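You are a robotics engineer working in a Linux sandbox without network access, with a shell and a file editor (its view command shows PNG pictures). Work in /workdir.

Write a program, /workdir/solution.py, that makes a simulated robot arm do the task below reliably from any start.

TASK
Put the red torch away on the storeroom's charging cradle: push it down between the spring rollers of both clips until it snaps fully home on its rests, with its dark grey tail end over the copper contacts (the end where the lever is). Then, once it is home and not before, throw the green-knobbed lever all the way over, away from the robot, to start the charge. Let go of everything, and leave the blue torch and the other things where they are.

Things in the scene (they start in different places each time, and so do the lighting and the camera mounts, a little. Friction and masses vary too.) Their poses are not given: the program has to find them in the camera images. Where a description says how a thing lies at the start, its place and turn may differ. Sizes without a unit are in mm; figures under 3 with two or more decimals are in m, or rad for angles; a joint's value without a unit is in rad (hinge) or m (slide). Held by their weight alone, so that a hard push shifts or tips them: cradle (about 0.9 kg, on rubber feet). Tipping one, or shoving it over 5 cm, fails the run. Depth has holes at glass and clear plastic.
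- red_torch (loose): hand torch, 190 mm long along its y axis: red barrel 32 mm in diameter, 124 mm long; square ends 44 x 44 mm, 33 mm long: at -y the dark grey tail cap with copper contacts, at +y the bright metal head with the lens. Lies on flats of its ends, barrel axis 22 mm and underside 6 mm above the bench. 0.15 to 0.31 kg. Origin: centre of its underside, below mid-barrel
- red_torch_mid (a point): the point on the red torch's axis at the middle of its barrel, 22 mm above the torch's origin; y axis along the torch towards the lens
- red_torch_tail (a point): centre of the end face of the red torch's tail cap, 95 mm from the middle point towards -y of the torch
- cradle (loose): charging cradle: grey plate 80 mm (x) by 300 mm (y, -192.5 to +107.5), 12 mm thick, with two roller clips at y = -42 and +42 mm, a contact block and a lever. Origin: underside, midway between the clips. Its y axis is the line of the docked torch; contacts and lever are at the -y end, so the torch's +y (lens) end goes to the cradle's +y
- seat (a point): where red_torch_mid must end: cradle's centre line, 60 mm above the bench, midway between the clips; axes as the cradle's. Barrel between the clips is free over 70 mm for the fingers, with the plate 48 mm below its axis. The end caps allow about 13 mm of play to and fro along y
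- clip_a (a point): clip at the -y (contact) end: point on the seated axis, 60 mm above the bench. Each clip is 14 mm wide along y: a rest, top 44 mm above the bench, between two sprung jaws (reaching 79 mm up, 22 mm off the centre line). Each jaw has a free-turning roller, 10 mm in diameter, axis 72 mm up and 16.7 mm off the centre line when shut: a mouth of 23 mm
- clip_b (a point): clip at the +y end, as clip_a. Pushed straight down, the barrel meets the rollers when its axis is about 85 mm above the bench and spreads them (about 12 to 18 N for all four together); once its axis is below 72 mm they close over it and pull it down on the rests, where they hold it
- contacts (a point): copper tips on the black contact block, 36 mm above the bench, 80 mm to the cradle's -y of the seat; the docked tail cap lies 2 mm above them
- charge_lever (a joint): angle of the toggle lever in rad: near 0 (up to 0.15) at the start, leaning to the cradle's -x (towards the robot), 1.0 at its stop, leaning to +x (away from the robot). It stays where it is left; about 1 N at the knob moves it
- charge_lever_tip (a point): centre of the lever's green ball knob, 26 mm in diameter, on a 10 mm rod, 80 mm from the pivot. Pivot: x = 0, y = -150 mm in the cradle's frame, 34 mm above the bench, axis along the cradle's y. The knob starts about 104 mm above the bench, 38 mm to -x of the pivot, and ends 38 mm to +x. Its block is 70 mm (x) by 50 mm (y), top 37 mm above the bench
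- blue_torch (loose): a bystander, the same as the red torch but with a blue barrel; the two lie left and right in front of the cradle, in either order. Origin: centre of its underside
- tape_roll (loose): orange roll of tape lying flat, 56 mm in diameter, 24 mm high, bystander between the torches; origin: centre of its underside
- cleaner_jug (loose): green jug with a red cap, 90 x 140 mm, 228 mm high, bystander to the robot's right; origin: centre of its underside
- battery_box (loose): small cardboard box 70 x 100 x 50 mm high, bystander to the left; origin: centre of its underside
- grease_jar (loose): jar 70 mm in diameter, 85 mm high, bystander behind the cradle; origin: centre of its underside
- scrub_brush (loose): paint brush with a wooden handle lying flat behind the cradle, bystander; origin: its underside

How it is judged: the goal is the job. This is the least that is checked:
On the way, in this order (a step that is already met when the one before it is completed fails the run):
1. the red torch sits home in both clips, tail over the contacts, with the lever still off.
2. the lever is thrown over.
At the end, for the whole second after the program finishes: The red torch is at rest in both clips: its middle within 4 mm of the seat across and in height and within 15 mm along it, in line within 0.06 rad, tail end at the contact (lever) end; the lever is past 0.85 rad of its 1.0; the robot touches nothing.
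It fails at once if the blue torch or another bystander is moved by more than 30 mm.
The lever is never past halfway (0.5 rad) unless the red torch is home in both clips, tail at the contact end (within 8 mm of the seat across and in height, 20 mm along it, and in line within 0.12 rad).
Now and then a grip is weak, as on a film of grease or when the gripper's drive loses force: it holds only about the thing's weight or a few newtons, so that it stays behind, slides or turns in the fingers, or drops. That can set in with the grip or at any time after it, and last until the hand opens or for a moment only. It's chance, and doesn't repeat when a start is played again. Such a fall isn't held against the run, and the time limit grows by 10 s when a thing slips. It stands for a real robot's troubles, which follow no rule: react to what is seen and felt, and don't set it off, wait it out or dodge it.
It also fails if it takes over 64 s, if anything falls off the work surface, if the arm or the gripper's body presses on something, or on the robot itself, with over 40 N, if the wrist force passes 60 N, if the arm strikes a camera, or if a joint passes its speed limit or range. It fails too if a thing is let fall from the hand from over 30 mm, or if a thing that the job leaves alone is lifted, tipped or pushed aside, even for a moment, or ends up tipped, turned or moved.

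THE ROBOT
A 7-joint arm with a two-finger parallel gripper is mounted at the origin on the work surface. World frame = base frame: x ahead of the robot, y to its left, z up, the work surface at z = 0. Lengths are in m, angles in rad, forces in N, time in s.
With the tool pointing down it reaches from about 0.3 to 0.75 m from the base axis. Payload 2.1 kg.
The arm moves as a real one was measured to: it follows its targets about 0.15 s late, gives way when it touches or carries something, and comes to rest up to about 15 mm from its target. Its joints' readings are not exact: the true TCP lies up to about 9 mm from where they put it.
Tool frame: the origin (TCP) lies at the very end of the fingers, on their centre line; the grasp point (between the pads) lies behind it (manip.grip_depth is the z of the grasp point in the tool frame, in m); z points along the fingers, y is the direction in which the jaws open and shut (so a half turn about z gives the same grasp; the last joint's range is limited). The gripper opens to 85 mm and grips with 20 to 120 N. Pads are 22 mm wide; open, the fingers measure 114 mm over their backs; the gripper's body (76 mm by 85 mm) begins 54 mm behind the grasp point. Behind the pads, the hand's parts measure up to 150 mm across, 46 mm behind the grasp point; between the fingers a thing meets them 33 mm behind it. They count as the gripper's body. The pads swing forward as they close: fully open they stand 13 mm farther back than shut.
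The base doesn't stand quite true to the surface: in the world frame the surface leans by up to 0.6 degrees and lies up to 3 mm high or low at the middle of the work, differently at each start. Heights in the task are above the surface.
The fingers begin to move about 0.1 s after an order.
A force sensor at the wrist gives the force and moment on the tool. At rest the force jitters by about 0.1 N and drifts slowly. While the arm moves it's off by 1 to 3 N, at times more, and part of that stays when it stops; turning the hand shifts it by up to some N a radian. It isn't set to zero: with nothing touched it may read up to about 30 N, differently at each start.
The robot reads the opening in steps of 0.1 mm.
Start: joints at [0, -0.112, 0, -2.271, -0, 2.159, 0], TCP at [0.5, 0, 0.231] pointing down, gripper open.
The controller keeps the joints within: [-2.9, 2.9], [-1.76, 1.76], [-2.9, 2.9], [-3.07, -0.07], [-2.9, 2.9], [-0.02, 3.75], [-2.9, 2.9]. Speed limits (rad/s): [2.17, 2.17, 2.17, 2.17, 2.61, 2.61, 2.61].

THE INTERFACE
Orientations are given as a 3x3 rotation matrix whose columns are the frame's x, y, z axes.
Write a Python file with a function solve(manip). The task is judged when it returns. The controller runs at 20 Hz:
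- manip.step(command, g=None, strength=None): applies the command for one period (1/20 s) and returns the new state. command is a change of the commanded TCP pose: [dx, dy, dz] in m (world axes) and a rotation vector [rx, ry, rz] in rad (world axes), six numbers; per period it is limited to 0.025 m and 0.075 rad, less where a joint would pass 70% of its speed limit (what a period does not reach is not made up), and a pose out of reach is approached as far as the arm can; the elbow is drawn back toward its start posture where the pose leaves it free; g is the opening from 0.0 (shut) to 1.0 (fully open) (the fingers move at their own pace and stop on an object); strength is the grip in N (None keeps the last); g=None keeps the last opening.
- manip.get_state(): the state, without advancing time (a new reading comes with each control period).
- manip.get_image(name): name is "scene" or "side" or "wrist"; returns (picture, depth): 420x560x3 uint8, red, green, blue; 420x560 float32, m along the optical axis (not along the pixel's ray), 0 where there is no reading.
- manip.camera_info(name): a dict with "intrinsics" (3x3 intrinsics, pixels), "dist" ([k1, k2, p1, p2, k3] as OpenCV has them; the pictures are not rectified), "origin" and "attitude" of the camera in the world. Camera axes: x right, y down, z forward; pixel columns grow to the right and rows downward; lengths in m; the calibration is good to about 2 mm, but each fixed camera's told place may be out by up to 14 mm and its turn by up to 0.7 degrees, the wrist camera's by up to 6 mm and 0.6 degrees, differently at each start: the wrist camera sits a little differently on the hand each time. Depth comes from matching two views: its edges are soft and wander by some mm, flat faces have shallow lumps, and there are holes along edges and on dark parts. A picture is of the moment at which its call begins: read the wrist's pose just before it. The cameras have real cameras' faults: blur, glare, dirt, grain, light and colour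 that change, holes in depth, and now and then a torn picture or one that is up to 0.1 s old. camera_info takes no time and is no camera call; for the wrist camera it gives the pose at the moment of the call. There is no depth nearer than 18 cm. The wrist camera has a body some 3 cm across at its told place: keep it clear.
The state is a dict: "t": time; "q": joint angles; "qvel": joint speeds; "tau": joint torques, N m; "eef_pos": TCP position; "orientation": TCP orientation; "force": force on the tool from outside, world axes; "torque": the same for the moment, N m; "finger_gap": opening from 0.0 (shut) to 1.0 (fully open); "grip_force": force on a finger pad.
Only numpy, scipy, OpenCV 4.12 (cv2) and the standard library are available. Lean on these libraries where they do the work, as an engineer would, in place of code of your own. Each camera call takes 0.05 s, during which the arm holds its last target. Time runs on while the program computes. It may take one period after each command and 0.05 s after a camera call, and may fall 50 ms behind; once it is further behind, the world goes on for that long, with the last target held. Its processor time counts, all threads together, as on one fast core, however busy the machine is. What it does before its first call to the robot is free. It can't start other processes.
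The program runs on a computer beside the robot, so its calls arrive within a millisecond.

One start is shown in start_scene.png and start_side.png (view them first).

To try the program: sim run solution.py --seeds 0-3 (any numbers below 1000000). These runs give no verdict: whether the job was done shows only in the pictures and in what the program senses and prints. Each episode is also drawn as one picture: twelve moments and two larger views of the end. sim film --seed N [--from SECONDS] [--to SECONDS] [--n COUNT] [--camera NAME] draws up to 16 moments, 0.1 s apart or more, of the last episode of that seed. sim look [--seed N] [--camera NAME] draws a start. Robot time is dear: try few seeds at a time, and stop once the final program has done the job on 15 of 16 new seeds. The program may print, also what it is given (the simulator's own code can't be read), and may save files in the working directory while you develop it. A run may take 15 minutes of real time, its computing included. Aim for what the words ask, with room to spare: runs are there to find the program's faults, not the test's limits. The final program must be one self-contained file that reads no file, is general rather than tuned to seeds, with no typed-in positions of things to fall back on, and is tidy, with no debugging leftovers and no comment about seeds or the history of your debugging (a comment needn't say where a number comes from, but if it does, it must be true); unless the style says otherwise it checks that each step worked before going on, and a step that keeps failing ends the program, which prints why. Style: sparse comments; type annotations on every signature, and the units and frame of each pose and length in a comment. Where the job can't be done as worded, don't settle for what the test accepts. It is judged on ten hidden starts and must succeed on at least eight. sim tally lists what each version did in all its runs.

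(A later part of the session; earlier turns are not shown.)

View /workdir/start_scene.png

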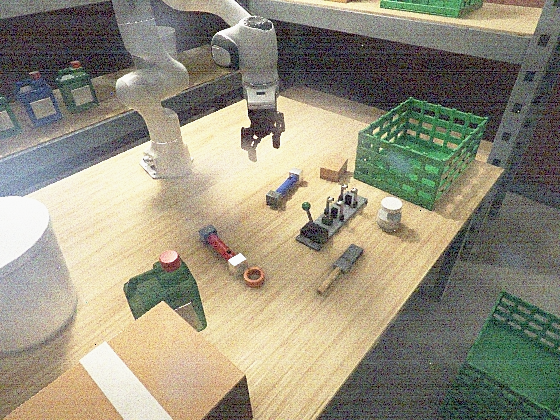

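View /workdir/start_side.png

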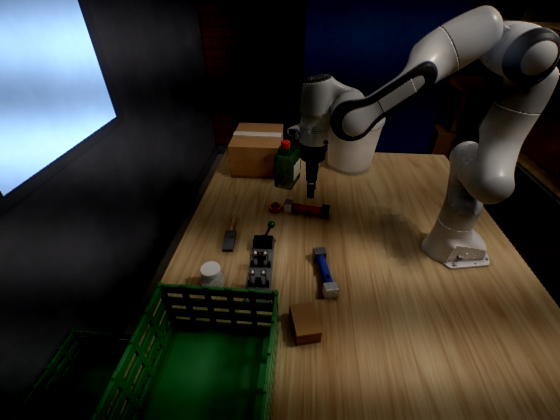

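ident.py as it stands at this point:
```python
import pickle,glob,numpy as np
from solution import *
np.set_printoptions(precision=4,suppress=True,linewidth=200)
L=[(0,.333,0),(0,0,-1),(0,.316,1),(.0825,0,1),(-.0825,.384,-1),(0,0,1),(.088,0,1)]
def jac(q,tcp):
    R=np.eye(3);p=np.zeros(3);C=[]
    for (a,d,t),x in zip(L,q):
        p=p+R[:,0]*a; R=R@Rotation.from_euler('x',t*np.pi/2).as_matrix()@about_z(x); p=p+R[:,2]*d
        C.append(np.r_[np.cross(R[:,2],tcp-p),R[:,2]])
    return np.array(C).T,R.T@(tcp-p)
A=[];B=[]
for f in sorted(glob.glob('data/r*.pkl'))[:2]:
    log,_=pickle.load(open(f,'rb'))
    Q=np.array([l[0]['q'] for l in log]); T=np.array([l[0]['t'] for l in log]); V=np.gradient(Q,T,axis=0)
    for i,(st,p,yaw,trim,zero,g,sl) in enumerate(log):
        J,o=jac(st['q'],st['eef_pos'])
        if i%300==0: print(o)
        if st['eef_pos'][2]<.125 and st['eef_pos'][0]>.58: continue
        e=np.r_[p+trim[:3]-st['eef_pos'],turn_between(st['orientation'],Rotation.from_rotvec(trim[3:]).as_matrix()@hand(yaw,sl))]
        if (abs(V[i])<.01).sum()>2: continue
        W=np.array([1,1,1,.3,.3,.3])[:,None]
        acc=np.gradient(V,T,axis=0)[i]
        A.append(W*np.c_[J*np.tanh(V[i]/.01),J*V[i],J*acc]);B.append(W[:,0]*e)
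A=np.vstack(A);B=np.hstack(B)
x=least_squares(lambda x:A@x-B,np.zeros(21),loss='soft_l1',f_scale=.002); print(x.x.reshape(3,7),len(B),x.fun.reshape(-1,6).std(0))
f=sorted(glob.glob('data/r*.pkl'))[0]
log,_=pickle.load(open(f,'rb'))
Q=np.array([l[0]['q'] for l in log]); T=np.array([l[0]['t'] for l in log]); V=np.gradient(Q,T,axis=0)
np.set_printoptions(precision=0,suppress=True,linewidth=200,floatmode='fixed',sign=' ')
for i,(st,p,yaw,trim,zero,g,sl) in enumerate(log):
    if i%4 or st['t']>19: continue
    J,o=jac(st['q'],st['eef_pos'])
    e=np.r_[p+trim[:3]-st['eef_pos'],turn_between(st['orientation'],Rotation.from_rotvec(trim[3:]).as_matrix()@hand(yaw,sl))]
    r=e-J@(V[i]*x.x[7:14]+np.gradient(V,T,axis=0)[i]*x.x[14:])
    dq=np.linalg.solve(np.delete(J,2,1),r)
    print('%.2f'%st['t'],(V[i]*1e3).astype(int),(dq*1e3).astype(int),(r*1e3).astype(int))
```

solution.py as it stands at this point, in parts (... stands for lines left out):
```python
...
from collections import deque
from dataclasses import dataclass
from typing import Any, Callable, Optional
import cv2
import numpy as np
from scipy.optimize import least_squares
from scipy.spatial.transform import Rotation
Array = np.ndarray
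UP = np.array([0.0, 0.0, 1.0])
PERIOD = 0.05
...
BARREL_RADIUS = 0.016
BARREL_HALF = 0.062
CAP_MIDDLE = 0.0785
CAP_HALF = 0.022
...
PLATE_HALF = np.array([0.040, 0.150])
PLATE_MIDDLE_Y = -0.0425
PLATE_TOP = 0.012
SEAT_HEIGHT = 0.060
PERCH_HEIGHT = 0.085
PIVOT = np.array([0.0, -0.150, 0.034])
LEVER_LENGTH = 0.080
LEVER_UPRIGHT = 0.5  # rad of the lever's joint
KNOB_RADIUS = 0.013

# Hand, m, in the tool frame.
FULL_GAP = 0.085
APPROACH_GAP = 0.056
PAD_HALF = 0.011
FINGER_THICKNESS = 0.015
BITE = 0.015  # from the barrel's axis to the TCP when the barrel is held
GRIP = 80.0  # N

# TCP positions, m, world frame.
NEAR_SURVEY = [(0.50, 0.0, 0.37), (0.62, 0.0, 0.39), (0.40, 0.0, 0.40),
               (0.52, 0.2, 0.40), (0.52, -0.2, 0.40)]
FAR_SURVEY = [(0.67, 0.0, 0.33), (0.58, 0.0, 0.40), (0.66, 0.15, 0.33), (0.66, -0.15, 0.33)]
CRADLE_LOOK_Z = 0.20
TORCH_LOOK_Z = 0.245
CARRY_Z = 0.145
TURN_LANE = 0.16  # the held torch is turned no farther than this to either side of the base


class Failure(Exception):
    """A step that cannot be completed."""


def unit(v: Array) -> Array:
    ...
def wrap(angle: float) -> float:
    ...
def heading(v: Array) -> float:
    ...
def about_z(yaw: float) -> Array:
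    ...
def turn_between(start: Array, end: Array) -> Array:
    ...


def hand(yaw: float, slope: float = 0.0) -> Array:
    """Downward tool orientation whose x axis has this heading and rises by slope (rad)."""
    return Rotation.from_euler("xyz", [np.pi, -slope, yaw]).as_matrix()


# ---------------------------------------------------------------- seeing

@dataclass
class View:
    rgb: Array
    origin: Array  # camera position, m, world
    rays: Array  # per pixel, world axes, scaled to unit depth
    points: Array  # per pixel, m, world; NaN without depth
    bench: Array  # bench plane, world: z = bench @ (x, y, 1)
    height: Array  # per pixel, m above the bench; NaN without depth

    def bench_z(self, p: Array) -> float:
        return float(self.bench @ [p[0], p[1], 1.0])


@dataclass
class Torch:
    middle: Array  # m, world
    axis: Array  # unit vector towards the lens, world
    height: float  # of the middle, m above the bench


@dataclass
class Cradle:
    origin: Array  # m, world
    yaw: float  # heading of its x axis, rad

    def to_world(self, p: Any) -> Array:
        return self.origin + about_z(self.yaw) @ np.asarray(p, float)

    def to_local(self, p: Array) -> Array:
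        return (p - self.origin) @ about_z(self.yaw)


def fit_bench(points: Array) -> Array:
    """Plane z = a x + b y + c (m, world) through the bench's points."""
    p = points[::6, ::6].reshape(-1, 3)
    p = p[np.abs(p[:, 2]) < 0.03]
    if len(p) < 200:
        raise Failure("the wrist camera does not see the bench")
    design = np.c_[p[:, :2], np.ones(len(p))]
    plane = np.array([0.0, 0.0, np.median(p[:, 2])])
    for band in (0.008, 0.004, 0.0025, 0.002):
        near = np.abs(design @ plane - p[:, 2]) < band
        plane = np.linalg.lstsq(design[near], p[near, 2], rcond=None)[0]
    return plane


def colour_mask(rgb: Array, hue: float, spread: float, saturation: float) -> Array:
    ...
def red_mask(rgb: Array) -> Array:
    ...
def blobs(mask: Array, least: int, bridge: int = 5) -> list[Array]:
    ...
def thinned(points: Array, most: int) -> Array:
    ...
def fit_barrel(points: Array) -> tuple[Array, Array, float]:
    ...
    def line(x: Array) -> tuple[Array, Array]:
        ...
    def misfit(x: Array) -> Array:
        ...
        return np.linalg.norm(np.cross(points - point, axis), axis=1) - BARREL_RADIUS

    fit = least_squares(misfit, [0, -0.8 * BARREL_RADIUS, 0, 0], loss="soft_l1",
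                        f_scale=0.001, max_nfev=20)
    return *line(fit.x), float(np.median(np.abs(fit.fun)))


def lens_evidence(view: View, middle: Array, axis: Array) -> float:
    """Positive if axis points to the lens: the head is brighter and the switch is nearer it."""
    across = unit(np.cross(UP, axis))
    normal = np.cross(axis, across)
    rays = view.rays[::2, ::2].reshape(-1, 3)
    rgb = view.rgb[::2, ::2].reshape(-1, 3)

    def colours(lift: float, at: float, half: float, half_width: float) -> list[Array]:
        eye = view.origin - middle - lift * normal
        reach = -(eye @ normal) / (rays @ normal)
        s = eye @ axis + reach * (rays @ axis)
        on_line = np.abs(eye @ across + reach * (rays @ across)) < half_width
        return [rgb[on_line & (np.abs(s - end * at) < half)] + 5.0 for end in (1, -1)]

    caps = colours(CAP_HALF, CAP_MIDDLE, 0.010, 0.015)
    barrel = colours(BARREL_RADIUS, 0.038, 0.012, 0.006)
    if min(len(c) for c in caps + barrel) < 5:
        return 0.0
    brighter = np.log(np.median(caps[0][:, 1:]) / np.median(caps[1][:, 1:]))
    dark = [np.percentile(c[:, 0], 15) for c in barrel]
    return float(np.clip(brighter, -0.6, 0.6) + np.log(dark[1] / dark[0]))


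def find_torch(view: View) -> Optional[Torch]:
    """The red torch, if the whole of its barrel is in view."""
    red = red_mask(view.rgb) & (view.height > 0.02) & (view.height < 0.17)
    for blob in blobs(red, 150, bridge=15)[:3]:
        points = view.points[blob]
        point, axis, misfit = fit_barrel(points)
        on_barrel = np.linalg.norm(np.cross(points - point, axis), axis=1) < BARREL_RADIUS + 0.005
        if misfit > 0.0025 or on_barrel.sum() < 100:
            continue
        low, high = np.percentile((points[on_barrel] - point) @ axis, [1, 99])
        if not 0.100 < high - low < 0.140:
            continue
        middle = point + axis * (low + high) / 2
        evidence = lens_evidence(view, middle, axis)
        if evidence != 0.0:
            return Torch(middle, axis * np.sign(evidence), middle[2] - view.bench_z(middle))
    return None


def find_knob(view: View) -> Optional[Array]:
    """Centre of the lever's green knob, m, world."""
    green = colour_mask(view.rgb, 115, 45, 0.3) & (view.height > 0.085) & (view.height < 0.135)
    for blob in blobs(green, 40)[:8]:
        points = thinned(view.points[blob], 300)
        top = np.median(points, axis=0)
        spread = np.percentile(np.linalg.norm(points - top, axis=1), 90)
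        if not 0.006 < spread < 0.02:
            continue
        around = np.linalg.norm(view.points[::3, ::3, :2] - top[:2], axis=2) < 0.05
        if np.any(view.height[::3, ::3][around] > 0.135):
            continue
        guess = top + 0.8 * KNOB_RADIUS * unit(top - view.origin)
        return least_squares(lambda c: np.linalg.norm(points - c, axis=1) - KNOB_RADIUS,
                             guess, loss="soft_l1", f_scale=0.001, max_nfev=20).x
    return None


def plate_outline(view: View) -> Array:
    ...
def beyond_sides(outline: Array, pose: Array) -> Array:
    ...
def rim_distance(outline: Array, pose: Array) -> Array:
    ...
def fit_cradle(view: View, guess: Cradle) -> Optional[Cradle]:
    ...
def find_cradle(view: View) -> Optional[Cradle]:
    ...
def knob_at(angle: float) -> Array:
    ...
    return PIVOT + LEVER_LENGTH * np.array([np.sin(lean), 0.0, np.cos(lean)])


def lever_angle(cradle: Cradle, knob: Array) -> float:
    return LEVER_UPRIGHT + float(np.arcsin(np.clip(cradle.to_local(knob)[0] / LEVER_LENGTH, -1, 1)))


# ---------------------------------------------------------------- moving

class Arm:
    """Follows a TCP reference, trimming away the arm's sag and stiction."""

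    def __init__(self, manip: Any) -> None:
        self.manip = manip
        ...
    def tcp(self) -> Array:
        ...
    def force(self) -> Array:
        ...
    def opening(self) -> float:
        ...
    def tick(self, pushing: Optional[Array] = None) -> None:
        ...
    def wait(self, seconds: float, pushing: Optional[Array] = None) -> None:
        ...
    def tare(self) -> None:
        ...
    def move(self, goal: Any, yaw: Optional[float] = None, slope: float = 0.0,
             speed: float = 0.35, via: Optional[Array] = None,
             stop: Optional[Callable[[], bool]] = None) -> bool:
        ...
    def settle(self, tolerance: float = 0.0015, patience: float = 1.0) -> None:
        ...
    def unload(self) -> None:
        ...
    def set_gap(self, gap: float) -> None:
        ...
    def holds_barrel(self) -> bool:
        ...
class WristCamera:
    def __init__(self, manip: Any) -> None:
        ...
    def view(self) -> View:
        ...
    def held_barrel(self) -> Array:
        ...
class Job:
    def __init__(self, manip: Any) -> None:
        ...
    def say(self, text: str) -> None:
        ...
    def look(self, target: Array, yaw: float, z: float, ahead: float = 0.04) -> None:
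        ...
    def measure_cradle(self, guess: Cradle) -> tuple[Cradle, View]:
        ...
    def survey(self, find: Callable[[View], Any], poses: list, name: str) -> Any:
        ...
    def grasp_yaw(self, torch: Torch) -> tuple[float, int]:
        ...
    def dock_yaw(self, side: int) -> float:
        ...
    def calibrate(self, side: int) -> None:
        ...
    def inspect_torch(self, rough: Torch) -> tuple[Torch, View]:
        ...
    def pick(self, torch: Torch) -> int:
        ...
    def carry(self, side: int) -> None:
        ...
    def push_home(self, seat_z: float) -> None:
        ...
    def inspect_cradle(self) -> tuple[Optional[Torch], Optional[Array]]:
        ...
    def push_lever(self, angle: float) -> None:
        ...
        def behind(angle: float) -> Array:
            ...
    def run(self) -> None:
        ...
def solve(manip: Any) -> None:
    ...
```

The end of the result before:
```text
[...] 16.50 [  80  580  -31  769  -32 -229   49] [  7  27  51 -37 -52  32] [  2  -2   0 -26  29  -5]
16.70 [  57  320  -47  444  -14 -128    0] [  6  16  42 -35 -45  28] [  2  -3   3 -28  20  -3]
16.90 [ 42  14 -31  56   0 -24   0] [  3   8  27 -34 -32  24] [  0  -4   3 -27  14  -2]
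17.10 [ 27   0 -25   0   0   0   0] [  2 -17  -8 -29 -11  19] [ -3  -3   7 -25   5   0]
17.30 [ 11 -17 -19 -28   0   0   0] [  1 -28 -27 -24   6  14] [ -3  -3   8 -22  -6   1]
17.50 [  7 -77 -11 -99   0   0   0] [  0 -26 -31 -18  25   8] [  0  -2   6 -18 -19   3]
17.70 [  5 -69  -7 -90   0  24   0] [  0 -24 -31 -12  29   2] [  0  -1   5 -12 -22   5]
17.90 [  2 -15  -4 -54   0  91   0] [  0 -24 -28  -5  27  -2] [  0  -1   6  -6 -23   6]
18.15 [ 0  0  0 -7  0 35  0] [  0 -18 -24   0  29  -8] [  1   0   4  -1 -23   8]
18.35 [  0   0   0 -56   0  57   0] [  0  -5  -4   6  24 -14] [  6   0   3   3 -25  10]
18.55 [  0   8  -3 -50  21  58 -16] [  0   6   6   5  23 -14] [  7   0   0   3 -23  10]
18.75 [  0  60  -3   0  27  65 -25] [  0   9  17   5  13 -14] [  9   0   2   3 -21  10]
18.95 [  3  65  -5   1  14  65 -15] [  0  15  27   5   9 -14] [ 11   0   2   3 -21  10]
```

```bash
cd /workdir; cat > ident2.py <<'E'
import pickle,glob,numpy as np
from solution import *
exec(open('ident.py').read().split('A=[]')[0])
Js=[];E=[];S=[];Vs=[];As=[]
for f in sorted(glob.glob('data/r*.pkl'))[:2]:
    log,_=pickle.load(open(f,'rb'))
    Q=np.array([l[0]['q'] for l in log]); T=np.array([l[0]['t'] for l in log]); V=np.gradient(Q,T,axis=0); AC=np.gradient(V,T,axis=0)
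    for i,(st,p,yaw,trim,zero,g,sl) in enumerate(log):
        J,o=jac(st['q'],st['eef_pos'])
        if st['eef_pos'][2]<.125 and st['eef_pos'][0]>.58 or st['grip_force']>5: continue
        if i<2 or T[i]-T[i-2]>.11 or abs(V[i,6])>1.2: continue
        e=np.r_[p+trim[:3]-st['eef_pos'],turn_between(st['orientation'],Rotation.from_rotvec(trim[3:]).as_matrix()@hand(yaw,sl))]
        if (abs(V[i])<.008).sum()>1: continue
        Js.append(J);E.append(e);Vs.append(V[i]);As.append(AC[i])
J=np.array(Js);E=np.array(E);V=np.array(Vs);A=np.array(As);W=np.array([1,1,1,.3,.3,.3])
Kq=np.array([40,30,50,25,35,25,10.])
def res(x,fix):
    kx=np.repeat(np.exp(x[:2]) if fix is None else fix,3)
    K=np.einsum('nij,i,nik->njk',J,kx,J)+np.diag(Kq)
    tau=x[2:9]*np.tanh(V/.005)+x[9:16]*V+x[16:23]*A
    pred=(J@(np.linalg.solve(K,tau[...,None])+(x[23]*V+x[24]*A)[...,None]))[...,0]
    return ((pred-E)*W).ravel()
for fix in (None,[750,15],[400,15],[0,0]):
    r=least_squares(res,np.r_[np.log([500,15]),np.zeros(23)],args=(fix,),loss='soft_l1',f_scale=.002)
    print(np.exp(r.x[:2]),r.x[2:23].reshape(3,7),r.x[23:],len(E),r.fun.reshape(-1,6).std(0))
E
python3 ident2.py
```

```text
[206.792   0.   ] [[0.5372 1.0294 0.105  0.2457 0.528  0.7279 0.1269]
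 [4.9111 2.6877 8.1874 6.0677 4.1817 2.227  1.1893]
 [0.7895 0.5259 0.8242 0.6608 0.1114 0.068  0.0405]] [0.0727 0.0083] 213 [0.0015 0.0014 0.0014 0.0014 0.0014 0.0015]
[5.000e+02 1.388e+31] [[ 0.6414  2.0643  0.6796  0.1741  0.9776  0.802   0.2979]
 [-2.9164  0.4121  5.5583  5.5601  9.2224  1.9167  2.131 ]
 [ 0.9688  0.2477 -0.4057  0.7942 -0.5365 -0.1921 -0.0124]] [0.1137 0.0129] 213 [0.0027 0.0023 0.0015 0.0021 0.0025 0.0027]
[5.0000e+02 3.1328e+15] [[ 0.3171  1.5262  0.3429  0.1097  0.9582  0.9557  0.2802]
 [-0.8105  1.8367 19.8772  5.8063 12.3908  2.0842  2.572 ]
 [ 0.8962  0.4239 -1.5102  0.7922 -0.2649 -0.095   0.0324]] [0.0959 0.0108] 213 [0.0017 0.0018 0.0016 0.0024 0.0016 0.0031]
[500.  15.] [[  0.1133   0.0971   0.1572   0.0367   0.3549   0.3965   0.1071]
 [ -9.3288  -5.4326 -10.176   -4.255   -2.6827  -3.8499  -1.4105]
 [  6.3304   4.8497   7.9433   4.0801   5.443    4.1006   1.6047]] [ 0.3332 -0.1494] 213 [0.0058 0.0022 0.0029 0.0027 0.0036 0.0022]
```

```bash
cd /workdir; cat > probe2.py <<'E'
import numpy as np, pickle
from scipy.spatial.transform import Rotation as Ro
def solve(m):
    s=m.get_state(); p0=s['eef_pos'].copy(); R0=s['orientation'].copy(); cp=p0.copy(); cR=R0.copy(); L=[]; ph=0
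    for i in range(1200):
        t=i*.05; ph+=.05*(0.45 if t<35 else 1.1)*min(1,t/2); 
        p=p0+np.array([.06*(1-np.cos(ph*.4))+.07*np.sin(ph*1.3),.13*np.sin(ph*.9),.06*np.sin(ph*1.9)])
        R=Ro.from_euler('xyz',[.08*np.sin(ph*1.6),.08*np.sin(ph*2.3),.8*np.sin(ph*.7)]).as_matrix()@R0
        s=m.step(np.r_[p-cp,Ro.from_matrix(R@cR.T).as_rotvec()]); cp=p;cR=R; L.append((s,p,R))
    pickle.dump(L,open('data/ident.pk','wb'))
E
sim run probe2.py --seeds 2 | head -3
cat > ident3.py <<'E'
import pickle,glob,numpy as np
from solution import *
exec(open('ident.py').read().split('A=[]')[0])
log=pickle.load(open('data/ident.pk','rb'))
Q=np.array([l[0]['q'] for l in log]); T=np.array([l[0]['t'] for l in log]); V=np.gradient(Q,T,axis=0); A=np.gradient(V,T,axis=0)
J=np.array([jac(l[0]['q'],l[0]['eef_pos'])[0] for l in log]); E=np.array([np.r_[p-s['eef_pos'],turn_between(s['orientation'],R)] for s,p,R in log])
k=(abs(V)<.01).sum(1)==0; J,E,V,A=J[k],E[k],V[k],A[k]
W=np.array([1,1,1,.3,.3,.3])
Kq=np.array([40,30,50,25,35,25,10.])
def res(x,fix):
    kx=np.repeat(np.exp(x[:2]) if fix is None else fix,3)
    K=np.einsum('nij,i,nik->njk',J,kx,J)+np.diag(Kq)
    tau=x[2:9]*np.tanh(V/.005)+x[9:16]*V+x[16:23]*A
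    pred=(J@(np.linalg.solve(K,tau[...,None])+(x[23]*V+x[24]*A)[...,None]))[...,0]
    return ((pred-E)*W).ravel()
for fix in (None,[750,15],[400,15],[0,0]):
    r=least_squares(res,np.r_[np.log([500,15]),np.zeros(23)],args=(fix,),loss='soft_l1',f_scale=.002)
    print(np.exp(r.x[:2]),r.x[2:23].reshape(3,7),r.x[23:],len(E),r.fun.reshape(-1,6).std(0))
E
python3 ident3.py
```

```text
seed 2: ran (61.3 s)
  peaks (forces smoothed over 0.04 s; joint_speed as a share of its limit): {'wrist_N': 1.54, 'joint_speed': 0.35}
seed 2 drawn, picture: /workdir/pics/film_7_2.png
[157.2871   0.9216] [[ 0.473   0.48    0.4543  0.4886  0.6937  0.7535  0.235 ]
 [-1.6474  3.6091  6.7435  3.9045  3.4314  2.1915  0.9809]
 [-0.2333  0.1319 -0.4881  0.159  -0.1166 -0.0255 -0.0962]] [0.0903 0.0122] 258 [0.0015 0.0023 0.0015 0.0011 0.0012 0.0023]
[500.   0.] [[  0.7263   1.0351   1.0053   0.3629   0.8719   1.1804   0.4858]
 [-15.392    2.6333  -1.4227   2.7002   4.1413   0.9708   0.9625]
 [ -0.8107  -0.4928  -5.7176   0.5541  -0.1671  -0.2866   0.0053]] [0.139  0.0162] 258 [0.002  0.003  0.0021 0.0017 0.001  0.0022]
[500.   0.] [[  0.3559   0.9658   1.0745   0.4948   0.8783   1.1376   0.4908]
 [-11.1188   2.2415  -2.2828   2.1174   4.1776   1.3445   1.032 ]
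 [ -1.432   -0.402   -6.8356   0.3533  -0.1713  -0.1651   0.0308]] [0.1337 0.0162] 258 [0.0014 0.0029 0.0026 0.0017 0.0011 0.0025]
[500.  15.] [[ 0.0294  0.1797  0.089   0.1447  0.6055  0.3049  0.1843]
 [-2.7996 -0.5555 -3.2163 -0.6158 -0.8947  0.0648 -0.2178]
 [ 7.3313  5.3885  9.1777  4.6701  6.5367  4.7293  1.8571]] [ 0.2019 -0.1762] 258 [0.0035 0.0014 0.0033 0.0013 0.0037 0.0017]
```

```bash
cd /workdir; python3 - <<'E'
s=open('solution.py').read()
head=s[:s.index('# ---------------------------------------------------------------- moving')]
head=head.replace('''# TCP positions, m, world frame.''','''# Arm: links as modified DH (a in m, d in m, twist in quarter turns), and how it yields.
LINKS = [(0, 0.333, 0), (0, 0, -1), (0, 0.316, 1), (0.0825, 0, 1), (-0.0825, 0.384, -1),
         (0, 0, 1), (0.088, 0, 1)]
JOINT_STIFFNESS = np.array([40.0, 30.0, 50.0, 25.0, 35.0, 25.0, 10.0])  # N m / rad
TCP_STIFFNESS = 160.0  # N / m
JOINT_FRICTION = np.array([0.42, 0.43, 0.40, 0.44, 0.62, 0.68, 0.21])  # N m

# TCP positions, m, world frame.''')
head=head.replace('''GRIP = 80.0  # N
''','''CAMERA_SPOT = np.array([-0.072, 0.023, 0.0])  # the wrist camera, seen along the fingers
GRIP = 80.0  # N
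LIGHT_GRIP = 20.0  # N
''').replace("APPROACH_GAP = 0.056\n","APPROACH_GAP = 0.056\nNARROW_GAP = 0.044\n")
head=head.replace('''def find_torch(view: View) -> Optional[Torch]:
    """The red torch, if the whole of its barrel is in view."""''','''def find_torch(view: View, hint: Array) -> Optional[Torch]:
    """The red torch, if its whole barrel is in view. hint: last known axis (world), or zero."""''')
head=head.replace('''        if evidence != 0.0:
            return Torch(middle, axis * np.sign(evidence), middle[2] - view.bench_z(middle))''','''        if evidence is not None:
            axis = axis if evidence + 0.25 * (axis @ hint) > 0 else -axis
            return Torch(middle, axis, middle[2] - view.bench_z(middle))''')
head=head.replace("axis: Array) -> float:\n    \"\"\"Positive","axis: Array) -> Optional[float]:\n    \"\"\"Positive").replace("< 5:\n        return 0.0","< 5:\n        return None")
head=head.replace('''    height: float  # of the middle, m above the bench
''','').replace("Torch(middle, axis, middle[2] - view.bench_z(middle))","Torch(middle, axis)")
head=head.replace('''def fit_bench(''','''@dataclass
class Grasp:
    tcp: Array  # m, world
    yaw: float  # rad, as in hand()
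    slope: float  # rad, as in hand()
    side: int  # +1 if the tool's x axis points to the lens, -1 if to the tail
    shift: float  # from the torch's middle to the fingers, m along the tool's x axis
    gap: float  # opening on the way down, m


def fit_bench(''')
head=head.replace('''# ---------------------------------------------------------------- seeing''','''def jacobian(joints: Array, tcp: Array) -> Array:
    """6 x 7: joint speeds to the TCP's twist (m/s and rad/s, world axes)."""
    rotation, point, axes, levers = np.eye(3), np.zeros(3), [], []
    for (a, d, twist), angle in zip(LINKS, joints):
        point = point + a * rotation[:, 0]
        rotation = rotation @ Rotation.from_euler("XZ", [twist * np.pi / 2, angle]).as_matrix()
        point = point + d * rotation[:, 2]
        axes.append(rotation[:, 2])
        levers.append(tcp - point)
    return np.hstack([np.cross(axes, levers), axes]).T


# ---------------------------------------------------------------- seeing''')
tail='''def crowding(view: View, torch: Torch, grasp: Grasp) -> int:
    """How many seen points, the torch's own aside, lie in the hand's way down to a grasp."""
    points = view.points[view.height > 0.007]
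    offset = points - torch.middle
    along = np.abs(offset @ torch.axis)
    radius = np.linalg.norm(np.cross(offset, torch.axis), axis=1)
    own = (along < 0.102) & (radius < np.where(along < BARREL_HALF - 0.006, 0.023, 0.037))
    x, y, z = ((points[~own] - grasp.tcp) @ hand(grasp.yaw, grasp.slope)).T
    rise = -z
    half_x = PAD_HALF + 0.005 + np.interp(rise, [0.03, 0.04, 0.065, 0.07], [0, 0.009, 0.009, 0.03])
    half_y = grasp.gap / 2 + FINGER_THICKNESS + 0.004 + np.interp(rise, [0.025, 0.065], [0, 0.022])
    return int(np.sum((rise > -0.002) & (rise < 0.15) & (np.abs(x) < half_x) & (np.abs(y) < half_y)))


# ---------------------------------------------------------------- moving

class Arm:
    """Follows a TCP reference: joint friction is fed forward, what is left is trimmed away."""

    def __init__(self, manip: Any) -> None:
        self.manip = manip
        self.state = manip.get_state()
        self.position = self.tcp.copy()  # reference, m, world
        self.yaw = heading(self.state["orientation"][:, 0])  # reference, rad, not wrapped
        self.slope = 0.0  # reference, rad
        self.sent = (self.position.copy(), hand(self.yaw))  # commanded pose, m, world
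        self.recent = deque([self.sent] * 4, maxlen=4)  # references over the arm's lag
        self.trim = np.zeros(6)  # m and rad, world axes
        self.rubbing = np.zeros(7)  # way each joint last turned, -1 to 1
        self.gap = FULL_GAP  # ordered, m
        self.strength = GRIP
        self.zero = np.zeros(3)  # force reading with nothing touched, N, world axes

    @property
    def tcp(self) -> Array:
        return np.asarray(self.state["eef_pos"])

    @property
    def force(self) -> Array:
        return self.state["force"] - self.zero

    @property
    def opening(self) -> float:
        return self.state["finger_gap"] * FULL_GAP

    def friction_lead(self, advance: Array) -> Array:
        """Offset (m and rad, world axes) that carries the joints through their friction."""
        jac = jacobian(self.state["q"], self.tcp)
        self.rubbing = np.clip(self.rubbing + np.linalg.pinv(jac) @ advance / 0.002, -1, 1)
        stiffness = np.diag(JOINT_STIFFNESS) + TCP_STIFFNESS * jac[:3].T @ jac[:3]
        return jac @ np.linalg.solve(stiffness, JOINT_FRICTION * self.rubbing)

    def tick(self, touching: bool = False) -> None:
        """One control period. While touching, the arm is left to give way."""
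        rotation = hand(self.yaw, self.slope)
        (due, due_rotation), (last, last_rotation) = self.recent[0], self.recent[-1]
        advance = np.r_[self.position - last, turn_between(last_rotation, rotation)]
        if not touching:
            error = np.r_[due - self.tcp, turn_between(self.state["orientation"], due_rotation)]
            travel = np.linalg.norm(last - due) + 0.1 * np.linalg.norm(advance[3:])
            limit = np.repeat([0.02, 0.06], 3)
            self.trim = np.clip(self.trim + 0.15 * error / (1 + (travel / 0.008) ** 2),
                                -limit, limit)
        self.recent.append((self.position.copy(), rotation))
        offset = self.trim + self.friction_lead(advance)
        shift = self.position + offset[:3] - self.sent[0]
        turn = turn_between(self.sent[1], Rotation.from_rotvec(offset[3:]).as_matrix() @ rotation)
        shift *= 0.024 / max(np.linalg.norm(shift), 0.024)
        turn *= 0.074 / max(np.linalg.norm(turn), 0.074)
        self.sent = (self.sent[0] + shift, Rotation.from_rotvec(turn).as_matrix() @ self.sent[1])
        self.state = self.manip.step(np.r_[shift, turn], self.gap / FULL_GAP, self.strength)

    def wait(self, seconds: float, touching: bool = False) -> None:
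        for _ in range(round(seconds / PERIOD)):
            self.tick(touching)

    def tare(self) -> None:
        readings = []
        for _ in range(3):
            self.tick()
            readings.append(self.state["force"])
        self.zero = np.mean(readings, axis=0)

    def move(self, goal: Any, yaw: Optional[float] = None, slope: float = 0.0,
             speed: float = 0.35, via: Optional[Array] = None,
             stop: Optional[Callable[[], bool]] = None) -> bool:
        """Glide to goal (m, world) at up to speed (m/s), bending towards via. False if stopped."""
        start, goal = self.position.copy(), np.asarray(goal, float)
        via = (start + goal) / 2 if via is None else via
        angles = np.array([self.yaw, self.slope])
        change = np.array([self.yaw if yaw is None else yaw, slope]) - angles
        length = np.linalg.norm(via - start) + np.linalg.norm(goal - via)
        seconds = max(1.5 * length / speed, 1.5 * np.linalg.norm(change) / 1.35, 0.3,
                      np.sqrt(6 * length / 1.0))
        for u in np.linspace(0, 1, int(np.ceil(seconds / PERIOD)) + 1)[1:]:
            s = u * u * (3 - 2 * u)
            self.position = (1 - s) ** 2 * start + 2 * s * (1 - s) * via + s * s * goal
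            self.yaw, self.slope = angles + s * change
            self.tick()
            if stop is not None and stop():
                return False
        return True

    def settle(self, tolerance: float, patience: float = 0.8) -> None:
        """Wait, for up to patience, until the TCP rests within tolerance (m) of its reference."""
        self.wait(0.2)
        for _ in range(round(patience / PERIOD)):
            if (np.linalg.norm(self.tcp - self.position) < tolerance
                    and np.abs(self.state["qvel"]).max() < 0.03):
                return
            self.tick()

    def unload(self) -> None:
        """Take the reference back to where the arm stands, so that it stops pressing."""
        for position in np.linspace(self.position, self.tcp, 6)[1:]:
            self.position = position
            self.tick(touching=True)
        self.wait(0.1, touching=True)

    def set_gap(self, gap: float) -> None:
        """Move the fingers to a gap (m) and wait until they stop."""
        self.gap = gap
        self.wait(0.25, touching=True)
        for _ in range(25):
            before = self.opening
            self.tick(touching=True)
            if abs(self.opening - before) < 0.0003:
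                return

    def holds_barrel(self) -> bool:
        return abs(self.opening - 2 * BARREL_RADIUS) < 0.007


class WristCamera:
    def __init__(self, manip: Any) -> None:
        self.manip = manip
        info = manip.camera_info("wrist")
        pixels = np.dstack(np.meshgrid(np.arange(560), np.arange(420))).astype(np.float32)
        flat = cv2.undistortPoints(pixels.reshape(-1, 1, 2), info["intrinsics"], info["dist"])
        self.rays = np.dstack([flat.reshape(420, 560, 2), np.ones((420, 560), np.float32)])
        self.to_tool = manip.get_state()["orientation"].T @ info["attitude"]
        self.mount_error = np.zeros(3)  # m, tool frame; added to the camera's told place

    def view(self) -> View:
        info = self.manip.camera_info("wrist")
        origin = info["origin"] + self.manip.get_state()["orientation"] @ self.mount_error
        rgb, depth = self.manip.get_image("wrist")
        rays = self.rays @ np.asarray(info["attitude"], np.float32).T
        points = origin.astype(np.float32) + rays * np.where(depth > 0, depth, np.nan)[..., None]
        bench = fit_bench(points)
        height = points @ np.float32([-bench[0], -bench[1], 1.0]) - np.float32(bench[2])
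        return View(rgb, origin, rays, points, bench, height)

    def barrel_end(self) -> Optional[Array]:
        """Where the held barrel meets its nearer cap: m from the camera, tool axes.

        This is too near for depth, so the range is taken from the barrel's apparent width.
        """
        found = blobs(red_mask(self.manip.get_image("wrist")[0]), 2500, bridge=15)
        if not found:
            return None
        filled = found[0].sum(axis=1)
        top = int(np.argmax(filled > 0.4 * np.percentile(filled[filled > 0], 80)))
        band = found[0][top + 20:top + 80]
        band = band[band.any(axis=1)]
        if len(band) < 20:
            return None
        left = int(np.median(band.argmax(axis=1)))
        right = band.shape[1] - 1 - int(np.median(band[:, ::-1].argmax(axis=1)))
        width = self.rays[top, right, 0] - self.rays[top, left, 0]
        return self.to_tool @ self.rays[top, (left + right) // 2] * 2 * BARREL_RADIUS / max(width, 0.01)


# ---------------------------------------------------------------- the job

class Job:
    def __init__(self, manip: Any) -> None:
        self.camera = WristCamera(manip)
        self.arm = Arm(manip)
        self.cradle = Cradle(np.zeros(3), 0.0)  # unknown until the survey
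        self.lens_hint = np.zeros(3)  # the torch's last known axis, world
        self.held_end: Optional[Array] = None  # barrel_end() when the grip was made
        self.slide = 0.0  # of the torch in the fingers since then, m along the tool's x axis

    def say(self, text: str) -> None:
        print(f"{self.arm.state['t']:5.1f} s  {text}")

    def look(self, target: Array, yaw: float, z: float, ahead: float = 0.045) -> None:
        """Stand the TCP at z (m, world), with target (m, world) so far (m) ahead of the camera."""
        arm = self.arm
        goal = target - hand(yaw) @ (CAMERA_SPOT + [ahead, 0, 0])
        goal[2] = z
        rising = np.array([*arm.position[:2], z]) if arm.position[2] < z - 0.04 else None
        arm.move(goal, yaw, via=rising)
        arm.settle(0.01)

    def spot(self, find: Callable[[View], Any], tries: int = 3) -> tuple[Any, View]:
        """What find makes of the wrist camera's picture, or None; and that picture."""
        for _ in range(tries):
            view = self.camera.view()
            found = find(view)
            if found is not None:
                break
            self.arm.tick()
        return found, view

    def survey(self, find: Callable[[View], Any], poses: list[tuple], name: str) -> Any:
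        for pose in poses:
            self.arm.move(pose, 0.0, via=np.array([*self.arm.position[:2], pose[2]]))
            self.arm.settle(0.02, 0.1)
            found, _ = self.spot(find, 2)
            if found is not None:
                return found
        raise Failure(f"the {name} is nowhere to be seen")

    def torch_in(self, view: View) -> Optional[Torch]:
        return find_torch(view, self.lens_hint)

    def measure_cradle(self, turn: float = 0.0) -> None:
        """Look down on the cradle, with the hand turned so far (rad) from its x axis."""
        self.look(self.cradle.to_world([0, PLATE_MIDDLE_Y, 0]), self.cradle.yaw + turn,
                  CRADLE_LOOK_Z)
        cradle, _ = self.spot(lambda view: fit_cradle(view, self.cradle), 5)
        if cradle is None:
            raise Failure("the cradle's plate cannot be made out")
        self.cradle = cradle

    def calibrate(self, side: int) -> None:
        """Find the camera's mounting error from two looks at the cradle, a quarter turn apart."""
        for _ in range(2):
            self.measure_cradle()
            first, first_axes = self.cradle, self.arm.state["orientation"][:2, :2]
            self.measure_cradle(side * np.pi / 2)
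            second, second_axes = self.cradle, self.arm.state["orientation"][:2, :2]
            error = np.linalg.solve(first_axes - second_axes, (second.origin - first.origin)[:2])
            if np.linalg.norm(error) < 0.016 and abs(first.yaw - second.yaw) < 0.04:
                self.camera.mount_error[:2] += error
                self.cradle = Cradle(second.origin + np.r_[second_axes @ error, 0],
                                     (first.yaw + second.yaw) / 2)
                self.say(f"cradle found; wrist camera out by {np.round(error * 1000, 1)} mm")
                return
        raise Failure("the looks at the cradle disagree")

    def dock_yaw(self, side: int) -> float:
        return self.cradle.yaw + side * np.pi / 2

    def grasp_yaw(self, torch: Torch) -> tuple[float, int]:
        """Of the two grasps, the yaw (rad) and side with less turning, within the wrist's range."""
        bearing = heading(torch.middle)
        options = []
        for side in (1, -1):
            yaw = bearing + wrap(heading(side * torch.axis) - bearing)
            if abs(yaw - bearing) < 2.2:
                cost = abs(yaw - self.dock_yaw(side)) + 0.5 * abs(yaw - self.arm.yaw)
                options.append((cost, yaw, side))
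        return min(options)[1:]

    def plan_grasp(self, rough: Torch) -> Grasp:
        """Look at the torch from close above, and choose a grasp that keeps clear of the rest."""
        self.arm.gap = APPROACH_GAP
        for z in (TORCH_LOOK_Z, TORCH_LOOK_Z + 0.07):
            self.look(rough.middle, self.grasp_yaw(rough)[0], z + max(0.0, rough.middle[2] - 0.04))
            torch, view = self.spot(self.torch_in)
            if torch is not None:
                break
        else:
            raise Failure("the red torch cannot be made out from close by")
        self.lens_hint = torch.axis
        yaw, side = self.grasp_yaw(torch)
        slope = float(np.arcsin(side * torch.axis[2]))
        if abs(slope) > 0.7:
            raise Failure("the red torch stands too steeply to be gripped")
        slope = 0.0 if abs(slope) < 0.05 else slope
        best = None
        for gap in (APPROACH_GAP, NARROW_GAP):
            for shift in (0.0, 0.008, -0.008, 0.015, -0.015):
                tcp = torch.middle + hand(yaw, slope) @ [shift, 0, BITE]
                grasp = Grasp(tcp, yaw, slope, side, shift, gap)
                count = crowding(view, torch, grasp)
                if count < 8:
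                    return grasp
                if best is None or count < best[0]:
                    best = (count, grasp)
        return best[1]

    def grip(self, grasp: Grasp) -> bool:
        arm = self.arm
        down = hand(grasp.yaw, grasp.slope)[:, 2]
        arm.gap, arm.strength = grasp.gap, GRIP
        above = grasp.tcp - 0.055 * down
        arm.move(above, grasp.yaw, grasp.slope, via=above - 0.08 * down, speed=0.3)
        arm.settle(0.002, 0.5)
        arm.tare()

        def blocked() -> bool:
            return arm.force @ down < -5

        if arm.move(grasp.tcp, grasp.yaw, grasp.slope, speed=0.07, stop=blocked):
            arm.wait(0.2)
        if blocked():
            arm.unload()
            arm.move(arm.position - 0.004 * down, grasp.yaw, grasp.slope)
            if (grasp.tcp - arm.position) @ down > BITE:
                return False
        arm.set_gap(0.0)
        arm.wait(0.1, touching=True)
        self.held_end, self.slide = self.camera.barrel_end(), 0.0
        return arm.holds_barrel() and self.held_end is not None

    def still_held(self) -> bool:
        """Whether the torch lies in the fingers nearly as it was gripped."""
        for _ in range(3):
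            if not self.arm.holds_barrel():
                return False
            end = self.camera.barrel_end()
            if end is not None:
                slide, _, sag = end - self.held_end
                self.say(f"DBG held {np.round((end - self.held_end) * 1000, 1)} {np.round(end * 1000, 1)}")
                if abs(slide) < 0.007 and abs(sag) < 0.011:
                    self.slide = slide
                    return True
            self.arm.tick()
        return False

    def carry(self, grasp: Grasp) -> bool:
        """Bring the torch to just above the rollers. False if it slips on the way."""
        arm, cradle = self.arm, self.cradle
        yaw = self.dock_yaw(grasp.side)

        def leg(goal: Array, yaw: float, via: Optional[Array] = None, speed: float = 0.3) -> bool:
            return (arm.move(goal, yaw, via=via, speed=speed, stop=lambda: not arm.holds_barrel())
                    and self.still_held())

        def over_seat(z: float) -> Array:
            point = cradle.to_world([0, grasp.side * (grasp.shift - self.slide), 0])
            return np.array([point[0], point[1], z])

        x, y, _ = arm.position
        z = cradle.origin[2] + CARRY_HEIGHT
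        lane = y if np.linalg.norm((arm.position - cradle.origin)[:2]) < 0.1 else np.clip(
            y, -TURN_LANE, TURN_LANE)
        if not leg(np.array([x, lane, z]), arm.yaw, via=np.array([x, y, z]), speed=0.2):
            return False
        if not leg(arm.position, yaw):
            return False
        self.lens_hint = about_z(cradle.yaw)[:, 1]
        front = cradle.to_world([cradle.to_local(arm.position)[0], 0, CARRY_HEIGHT])
        if not leg(over_seat(z), yaw, via=front):
            return False
        if not leg(over_seat(cradle.origin[2] + PERCH_HEIGHT + 0.025 - BITE), yaw, speed=0.1):
            return False
        arm.settle(0.002, 0.6)
        return self.still_held()

    def push_down(self, seated_z: float) -> None:
        """Push through the rollers, yielding sideways. seated_z: the TCP's z (m) once home."""
        arm = self.arm
        across = about_z(self.cradle.yaw)[:, 0]
        arm.tare()
        peak = 0.0
        for _ in range(80):
            sideways = arm.force @ across
            give = np.clip(0.0002 * (sideways - np.clip(sideways, -1.5, 1.5)), -0.0006, 0.0006)
            arm.position = arm.position + give * across - 0.035 * PERIOD * UP
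            arm.tick(touching=peak > 3)
            peak = max(peak, arm.force[2])
            left = arm.tcp[2] - seated_z
            bottomed = left < 0.007 and arm.force[2] > 12
            slipping = left < 0.008 and peak < 6
            if bottomed or slipping or arm.force[2] > 30 or left < -0.007:
                break
        self.say(f"pushed down with up to {peak:.0f} N DBG {left}")
        arm.wait(0.1, touching=True)
        arm.unload()

    def let_go(self) -> None:
        arm = self.arm
        arm.set_gap(APPROACH_GAP if arm.gap == 0.0 else arm.gap)
        arm.move(arm.position - 0.06 * hand(arm.yaw, arm.slope)[:, 2], slope=arm.slope, speed=0.2)

    def set_down(self, place: Grasp) -> None:
        """Lay a torch that has shifted in the fingers back where it first lay."""
        arm = self.arm
        yaw = place.yaw + np.pi * round((arm.yaw - place.yaw) / np.pi)
        if abs(yaw - heading(place.tcp)) > 2.4:
            yaw -= np.pi * np.sign(yaw)
        lens_side = np.sign(self.lens_hint @ hand(arm.yaw)[:, 0])
        z = CARRY_HEIGHT + 0.06

        def dropped() -> bool:
            return arm.opening < 0.01

        if np.linalg.norm((arm.position - place.tcp)[:2]) > 0.06 or abs(yaw - arm.yaw) > 0.3:
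            if not (arm.move([*arm.position[:2], z], stop=dropped)
                    and arm.move([*place.tcp[:2], z], yaw, stop=dropped)):
                return
        if not arm.move(place.tcp + 0.09 * UP, yaw, speed=0.2, stop=dropped):
            return
        self.lens_hint = lens_side * hand(yaw)[:, 0]
        arm.wait(0.2)
        arm.tare()
        arm.strength = LIGHT_GRIP
        arm.move(place.tcp, speed=0.07, stop=lambda: dropped() or arm.force[2] > 14)
        arm.wait(0.2, touching=True)
        arm.unload()

    def fetch_and_dock(self, grasp: Grasp, parking: Grasp) -> None:
        arm = self.arm
        if not self.grip(grasp):
            self.say("the grasp missed")
        elif self.carry(grasp):
            self.push_down(self.cradle.origin[2] + SEAT_HEIGHT - BITE)
        else:
            arm.wait(0.5)
            if arm.opening > 0.01:
                self.say("the torch shifted in the fingers: setting it down")
                self.set_down(parking)
            else:
                self.say("the torch slipped out of the fingers")
        self.let_go()

    def press_home(self, torch: Torch) -> None:
        """Push a torch that lies on the rollers home with the shut fingertips."""
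        arm, cradle = self.arm, self.cradle
        arm.gap = 0.0
        y = float(np.clip(0.15 * torch.axis[2], -0.014, 0.014))
        above = cradle.to_world([0, y, PERCH_HEIGHT + BARREL_RADIUS + 0.02])
        arm.move(above, cradle.yaw, via=np.array([*above[:2], arm.position[2]]), speed=0.2)
        arm.settle(0.002)
        self.push_down(cradle.origin[2] + SEAT_HEIGHT + BARREL_RADIUS)
        arm.move(arm.position + 0.05 * UP, speed=0.2)

    def relocate(self) -> Torch:
        """Find the torch after letting go of it; near the cradle, measure that again too."""
        arm = self.arm

        def from_cradle(point: Array) -> float:
            return float(np.linalg.norm((point - self.cradle.origin)[:2]))

        torch, measured = None, from_cradle(arm.position) < 0.08
        if measured:
            self.measure_cradle()
            torch, _ = self.spot(self.torch_in)
        if torch is None:
            self.look(arm.position, arm.yaw, TORCH_LOOK_Z + 0.08)
            torch, _ = self.spot(self.torch_in, 2)
        if torch is None:
            torch = self.survey(self.torch_in, NEAR_SURVEY + FAR_SURVEY, "red torch")
        if not measured and from_cradle(torch.middle) < 0.15:
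            self.measure_cradle()
            torch = self.spot(self.torch_in, 2)[0] or torch
        return torch

    def seating(self, torch: Torch) -> str:
        """Whether the torch is 'home', 'perched' in line on the rollers, or 'loose'."""
        x, y, z = self.cradle.to_local(torch.middle)
        skew, along, tilt = torch.axis @ about_z(self.cradle.yaw)
        self.say(f"DBG seat {np.round([x*1e3,y*1e3,z*1e3,skew,along,tilt],3)}")
        if abs(x) > 0.007 or abs(skew) > 0.12 or not 0.05 < z < PERCH_HEIGHT + 0.01:
            return "loose"
        clipped = z - 0.042 * abs(tilt) < 0.07
        if along < 0 and clipped:
            raise Failure("the torch is clipped in the wrong way round")
        if along < 0 or (abs(y) > 0.012 and not clipped):
            return "loose"
        return "home" if z < SEAT_HEIGHT + 0.004 and abs(tilt) < 0.07 else "perched"

    def dock(self, torch: Torch) -> None:
        parking = None
        for _ in range(6):
            if self.seating(torch) == "perched":
                self.say("the torch is on the rollers but not home: pressing it")
                self.press_home(torch)
            else:
                grasp = self.plan_grasp(torch)
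                parking = parking or grasp
                self.fetch_and_dock(grasp, parking)
            torch = self.relocate()
            if self.seating(torch) == "home":
                self.say("the torch is home")
                return
        raise Failure("the torch could not be docked")

    def read_lever(self) -> float:
        knob, _ = self.spot(find_knob, 5)
        if knob is None:
            raise Failure("the lever's knob cannot be seen")
        return lever_angle(self.cradle, knob)

    def push_lever(self, angle: float) -> None:
        """Walk the knob along its arc with the side of the shut fingers, until the stop is felt."""
        arm, cradle = self.arm, self.cradle
        forward = about_z(cradle.yaw)[:, 0]

        def behind_knob(angle: float) -> Array:
            return cradle.to_world(knob_at(angle) - [KNOB_RADIUS + PAD_HALF, 0, 0.010])

        arm.gap = 0.0
        start = behind_knob(angle) - 0.015 * forward
        arm.move(start, cradle.yaw, via=np.array([*start[:2], arm.position[2]]), speed=0.25)
        arm.settle(0.003, 0.4)
        arm.tare()
        arm.move(behind_knob(angle), speed=0.05)
        while angle < 1.12:
            angle += 0.022 if angle < 0.85 else 0.012
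            arm.position = behind_knob(angle)
            arm.tick()
            if -arm.force @ forward > (2.5 if angle > 0.95 else 6.0):
                break
        self.say(f"DBG lever {angle}")
        arm.move(arm.tcp - 0.015 * forward)
        arm.move(arm.position + 0.04 * UP)

    def throw_lever(self) -> None:
        angle = self.read_lever()
        for _ in range(3):
            self.push_lever(angle)
            self.measure_cradle()
            angle = self.read_lever()
            self.say(f"the lever is at {angle:.2f} rad")
            if angle > 0.95:
                return
        raise Failure("the lever does not go all the way over")

    def run(self) -> None:
        torch = self.survey(self.torch_in, NEAR_SURVEY, "red torch")
        self.lens_hint = torch.axis
        self.cradle = self.survey(find_cradle, FAR_SURVEY, "cradle")
        self.calibrate(self.grasp_yaw(torch)[1])
        self.dock(torch)
        self.throw_lever()
        torch, _ = self.spot(self.torch_in)
        if torch is None or self.seating(torch) != "home":
            raise Failure("the torch is no longer seen home in its clips")
        self.say("done: the torch is home and the lever thrown")


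def solve(manip: Any) -> None:
    try:
        Job(manip).run()
    except Failure as reason:
        print(f"Stopped: {reason}.")
'''
head=head.replace("CARRY_Z = 0.145\n","CARRY_HEIGHT = 0.14  # above the bench\n")
open('solution.py','w').write(head.rstrip('\n')+'\n\n\n'+tail)
E
mkdir -p old; mv data/r*.pkl old/; cat solution.py wrap_tail.py > dev.py; sim run dev.py --seeds 2-5
```

```text
seed 2: ran (8.17 s, 0.07 s of it while the program computed)
  peaks (forces smoothed over 0.04 s; joint_speed as a share of its limit): {'wrist_N': 2.16, 'joint_speed': 0.54}
  printed:
    Traceback (most recent call last):
      File "/workdir/dev.py", line 891, in solve
        r.job=Job(r); r.job.run()
                      ~~~~~~~~~^^
      File "/workdir/dev.py", line 859, in run
        self.calibrate(self.grasp_yaw(torch)[1])
        ~~~~~~~~~~~~~~^^^^^^^^^^^^^^^^^^^^^^^^^^
      File "/workdir/dev.py", line 563, in calibrate
        self.measure_cradle(side * np.pi / 2)
        ~~~~~~~~~~~~~~~~~~~^^^^^^^^^^^^^^^^^^
      File "/workdir/dev.py", line 555, in measure_cradle
        raise Failure("the cradle's plate cannot be made out")
    program.Failure: the cradle's plate cannot be made out
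    
    data/r1799219455126.pkl
seed 3: stopped at 64.00 s: out of time (64.0 s, 0.07 s of it while the program computed)
  peaks (forces smoothed over 0.04 s; joint_speed as a share of its limit): {'wrist_N': 9.24, 'joint_speed': 0.54}
  printed:
      6.3 s  cradle found; wrist camera out by [-1.  -1.1] mm
      6.3 s  DBG seat [-1.34443e+02 -2.78119e+02  2.22260e+01  9.73000e-01  2.30000e-01
      2.00000e-02]
     13.3 s  DBG held [-1.2  0.6 -5.5] [ 11.5 -27.  150. ]
     14.9 s  DBG held [-1.4  0.9 -7.3] [ 11.3 -26.7 148.2]
     17.1 s  DBG held [-1.1  1.6 -9.2] [ 11.5 -26.  146.4]
     17.8 s  DBG held [ -1.6   1.6 -10.8] [ 11.1 -26.1 144.7]
     18.6 s  DBG held [ -1.7   1.9 -12.5] [ 10.9 -25.8 143.1]
     18.8 s  DBG held [ -1.9   2.2 -14.1] [ 10.8 -25.5 141.4]
     18.9 s  DBG held [ -1.7   1.9 -12.5] [ 10.9 -25.8 143.1]
     19.4 s  the torch shifted in the fingers: setting it down
     28.1 s  DBG seat [-1.32277e+02 -2.82697e+02  2.02390e+01  9.72000e-01  2.34000e-01
      1.10000e-02]
     28.1 s  DBG seat [-1.32277e+02 -2.82697e+02  2.02390e+01  9.72000e-01  2.34000e-01
      1.10000e-02]
     34.2 s  DBG held [-0.9  1.4 -7.4] [  9.8 -26.7 148.7]
     35.8 s  DBG held [-1.4  1.3 -9.1] [  9.4 -26.8 147. ]
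     37.9 s  DBG held [ -1.2   2.3 -12.6] [  9.5 -25.8 143.5]
     38.0 s  DBG held [ -1.2   2.3 -12.6] [  9.5 -25.8 143.5]
     38.1 s  DBG held [ -1.2   2.3 -12.6] [  9.5 -25.8 143.5]
     38.7 s  the torch shifted in the fingers: setting it down
     47.2 s  DBG seat [-1.33716e+02 -2.83206e+02  2.01020e+01  9.75000e-01  2.20000e-01
      1.20000e-02]
     47.2 s  DBG seat [-1.33716e+02 -2.83206e+02  2.01020e+01  9.75000e-01  2.20000e-01
      1.20000e-02]
     53.3 s  DBG held [-1.1  1.3 -9.2] [ 10.5 -26.4 146.7]
     54.9 s  DBG held [-1.3  0.9 -7.3] [ 10.2 -26.7 148.5]
     57.0 s  DBG held [ -1.5   2.  -10.8] [ 10.  -25.7 145.1]
     57.8 s  DBG held [ -1.5   1.6 -10.8] [ 10.  -26.1 145. ]
     58.6 s  DBG held [ -1.8   2.2 -14.1] [  9.7 -25.5 141.7]
     58.7 s  DBG held [ -1.8   2.2 -14.1] [  9.7 -25.5 141.7]
     58.8 s  DBG held [ -1.7   1.5 -12.5] [  9.8 -26.2 143.4]
     59.4 s  the torch shifted in the fingers: setting it down
seed 4: ran (8.4 s)
  peaks (forces smoothed over 0.04 s; joint_speed as a share of its limit): {'wrist_N': 2.16, 'joint_speed': 0.54}
  printed:
    Traceback (most recent call last):
      File "/workdir/dev.py", line 891, in solve
        r.job=Job(r); r.job.run()
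                      ~~~~~~~~~^^
      File "/workdir/dev.py", line 859, in run
        self.calibrate(self.grasp_yaw(torch)[1])
        ~~~~~~~~~~~~~~^^^^^^^^^^^^^^^^^^^^^^^^^^
      File "/workdir/dev.py", line 563, in calibrate
        self.measure_cradle(side * np.pi / 2)
        ~~~~~~~~~~~~~~~~~~~^^^^^^^^^^^^^^^^^^
      File "/workdir/dev.py", line 555, in measure_cradle
        raise Failure("the cradle's plate cannot be made out")
    program.Failure: the cradle's plate cannot be made out
    
    data/r1799219457077.pkl
seed 5: ran (8.22 s, 0.07 s of it while the program computed)
  peaks (forces smoothed over 0.04 s; joint_speed as a share of its limit): {'wrist_N': 2.16, 'joint_speed': 0.54}
  printed:
    Traceback (most recent call last):
      File "/workdir/dev.py", line 891, in solve
        r.job=Job(r); r.job.run()
                      ~~~~~~~~~^^
      File "/workdir/dev.py", line 859, in run
        self.calibrate(self.grasp_yaw(torch)[1])
        ~~~~~~~~~~~~~~^^^^^^^^^^^^^^^^^^^^^^^^^^
      File "/workdir/dev.py", line 563, in calibrate
        self.measure_cradle(side * np.pi / 2)
        ~~~~~~~~~~~~~~~~~~~^^^^^^^^^^^^^^^^^^
      File "/workdir/dev.py", line 555, in measure_cradle
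        raise Failure("the cradle's plate cannot be made out")
    program.Failure: the cradle's plate cannot be made out
    
    data/r1799219456811.pkl
seed 2 drawn, picture: /workdir/pics/film_11_2.png
seed 3 drawn, picture: /workdir/pics/film_11_3.png
seed 4 drawn, picture: /workdir/pics/film_11_4.png
seed 5 drawn, picture: /workdir/pics/film_11_5.png
4 run
```

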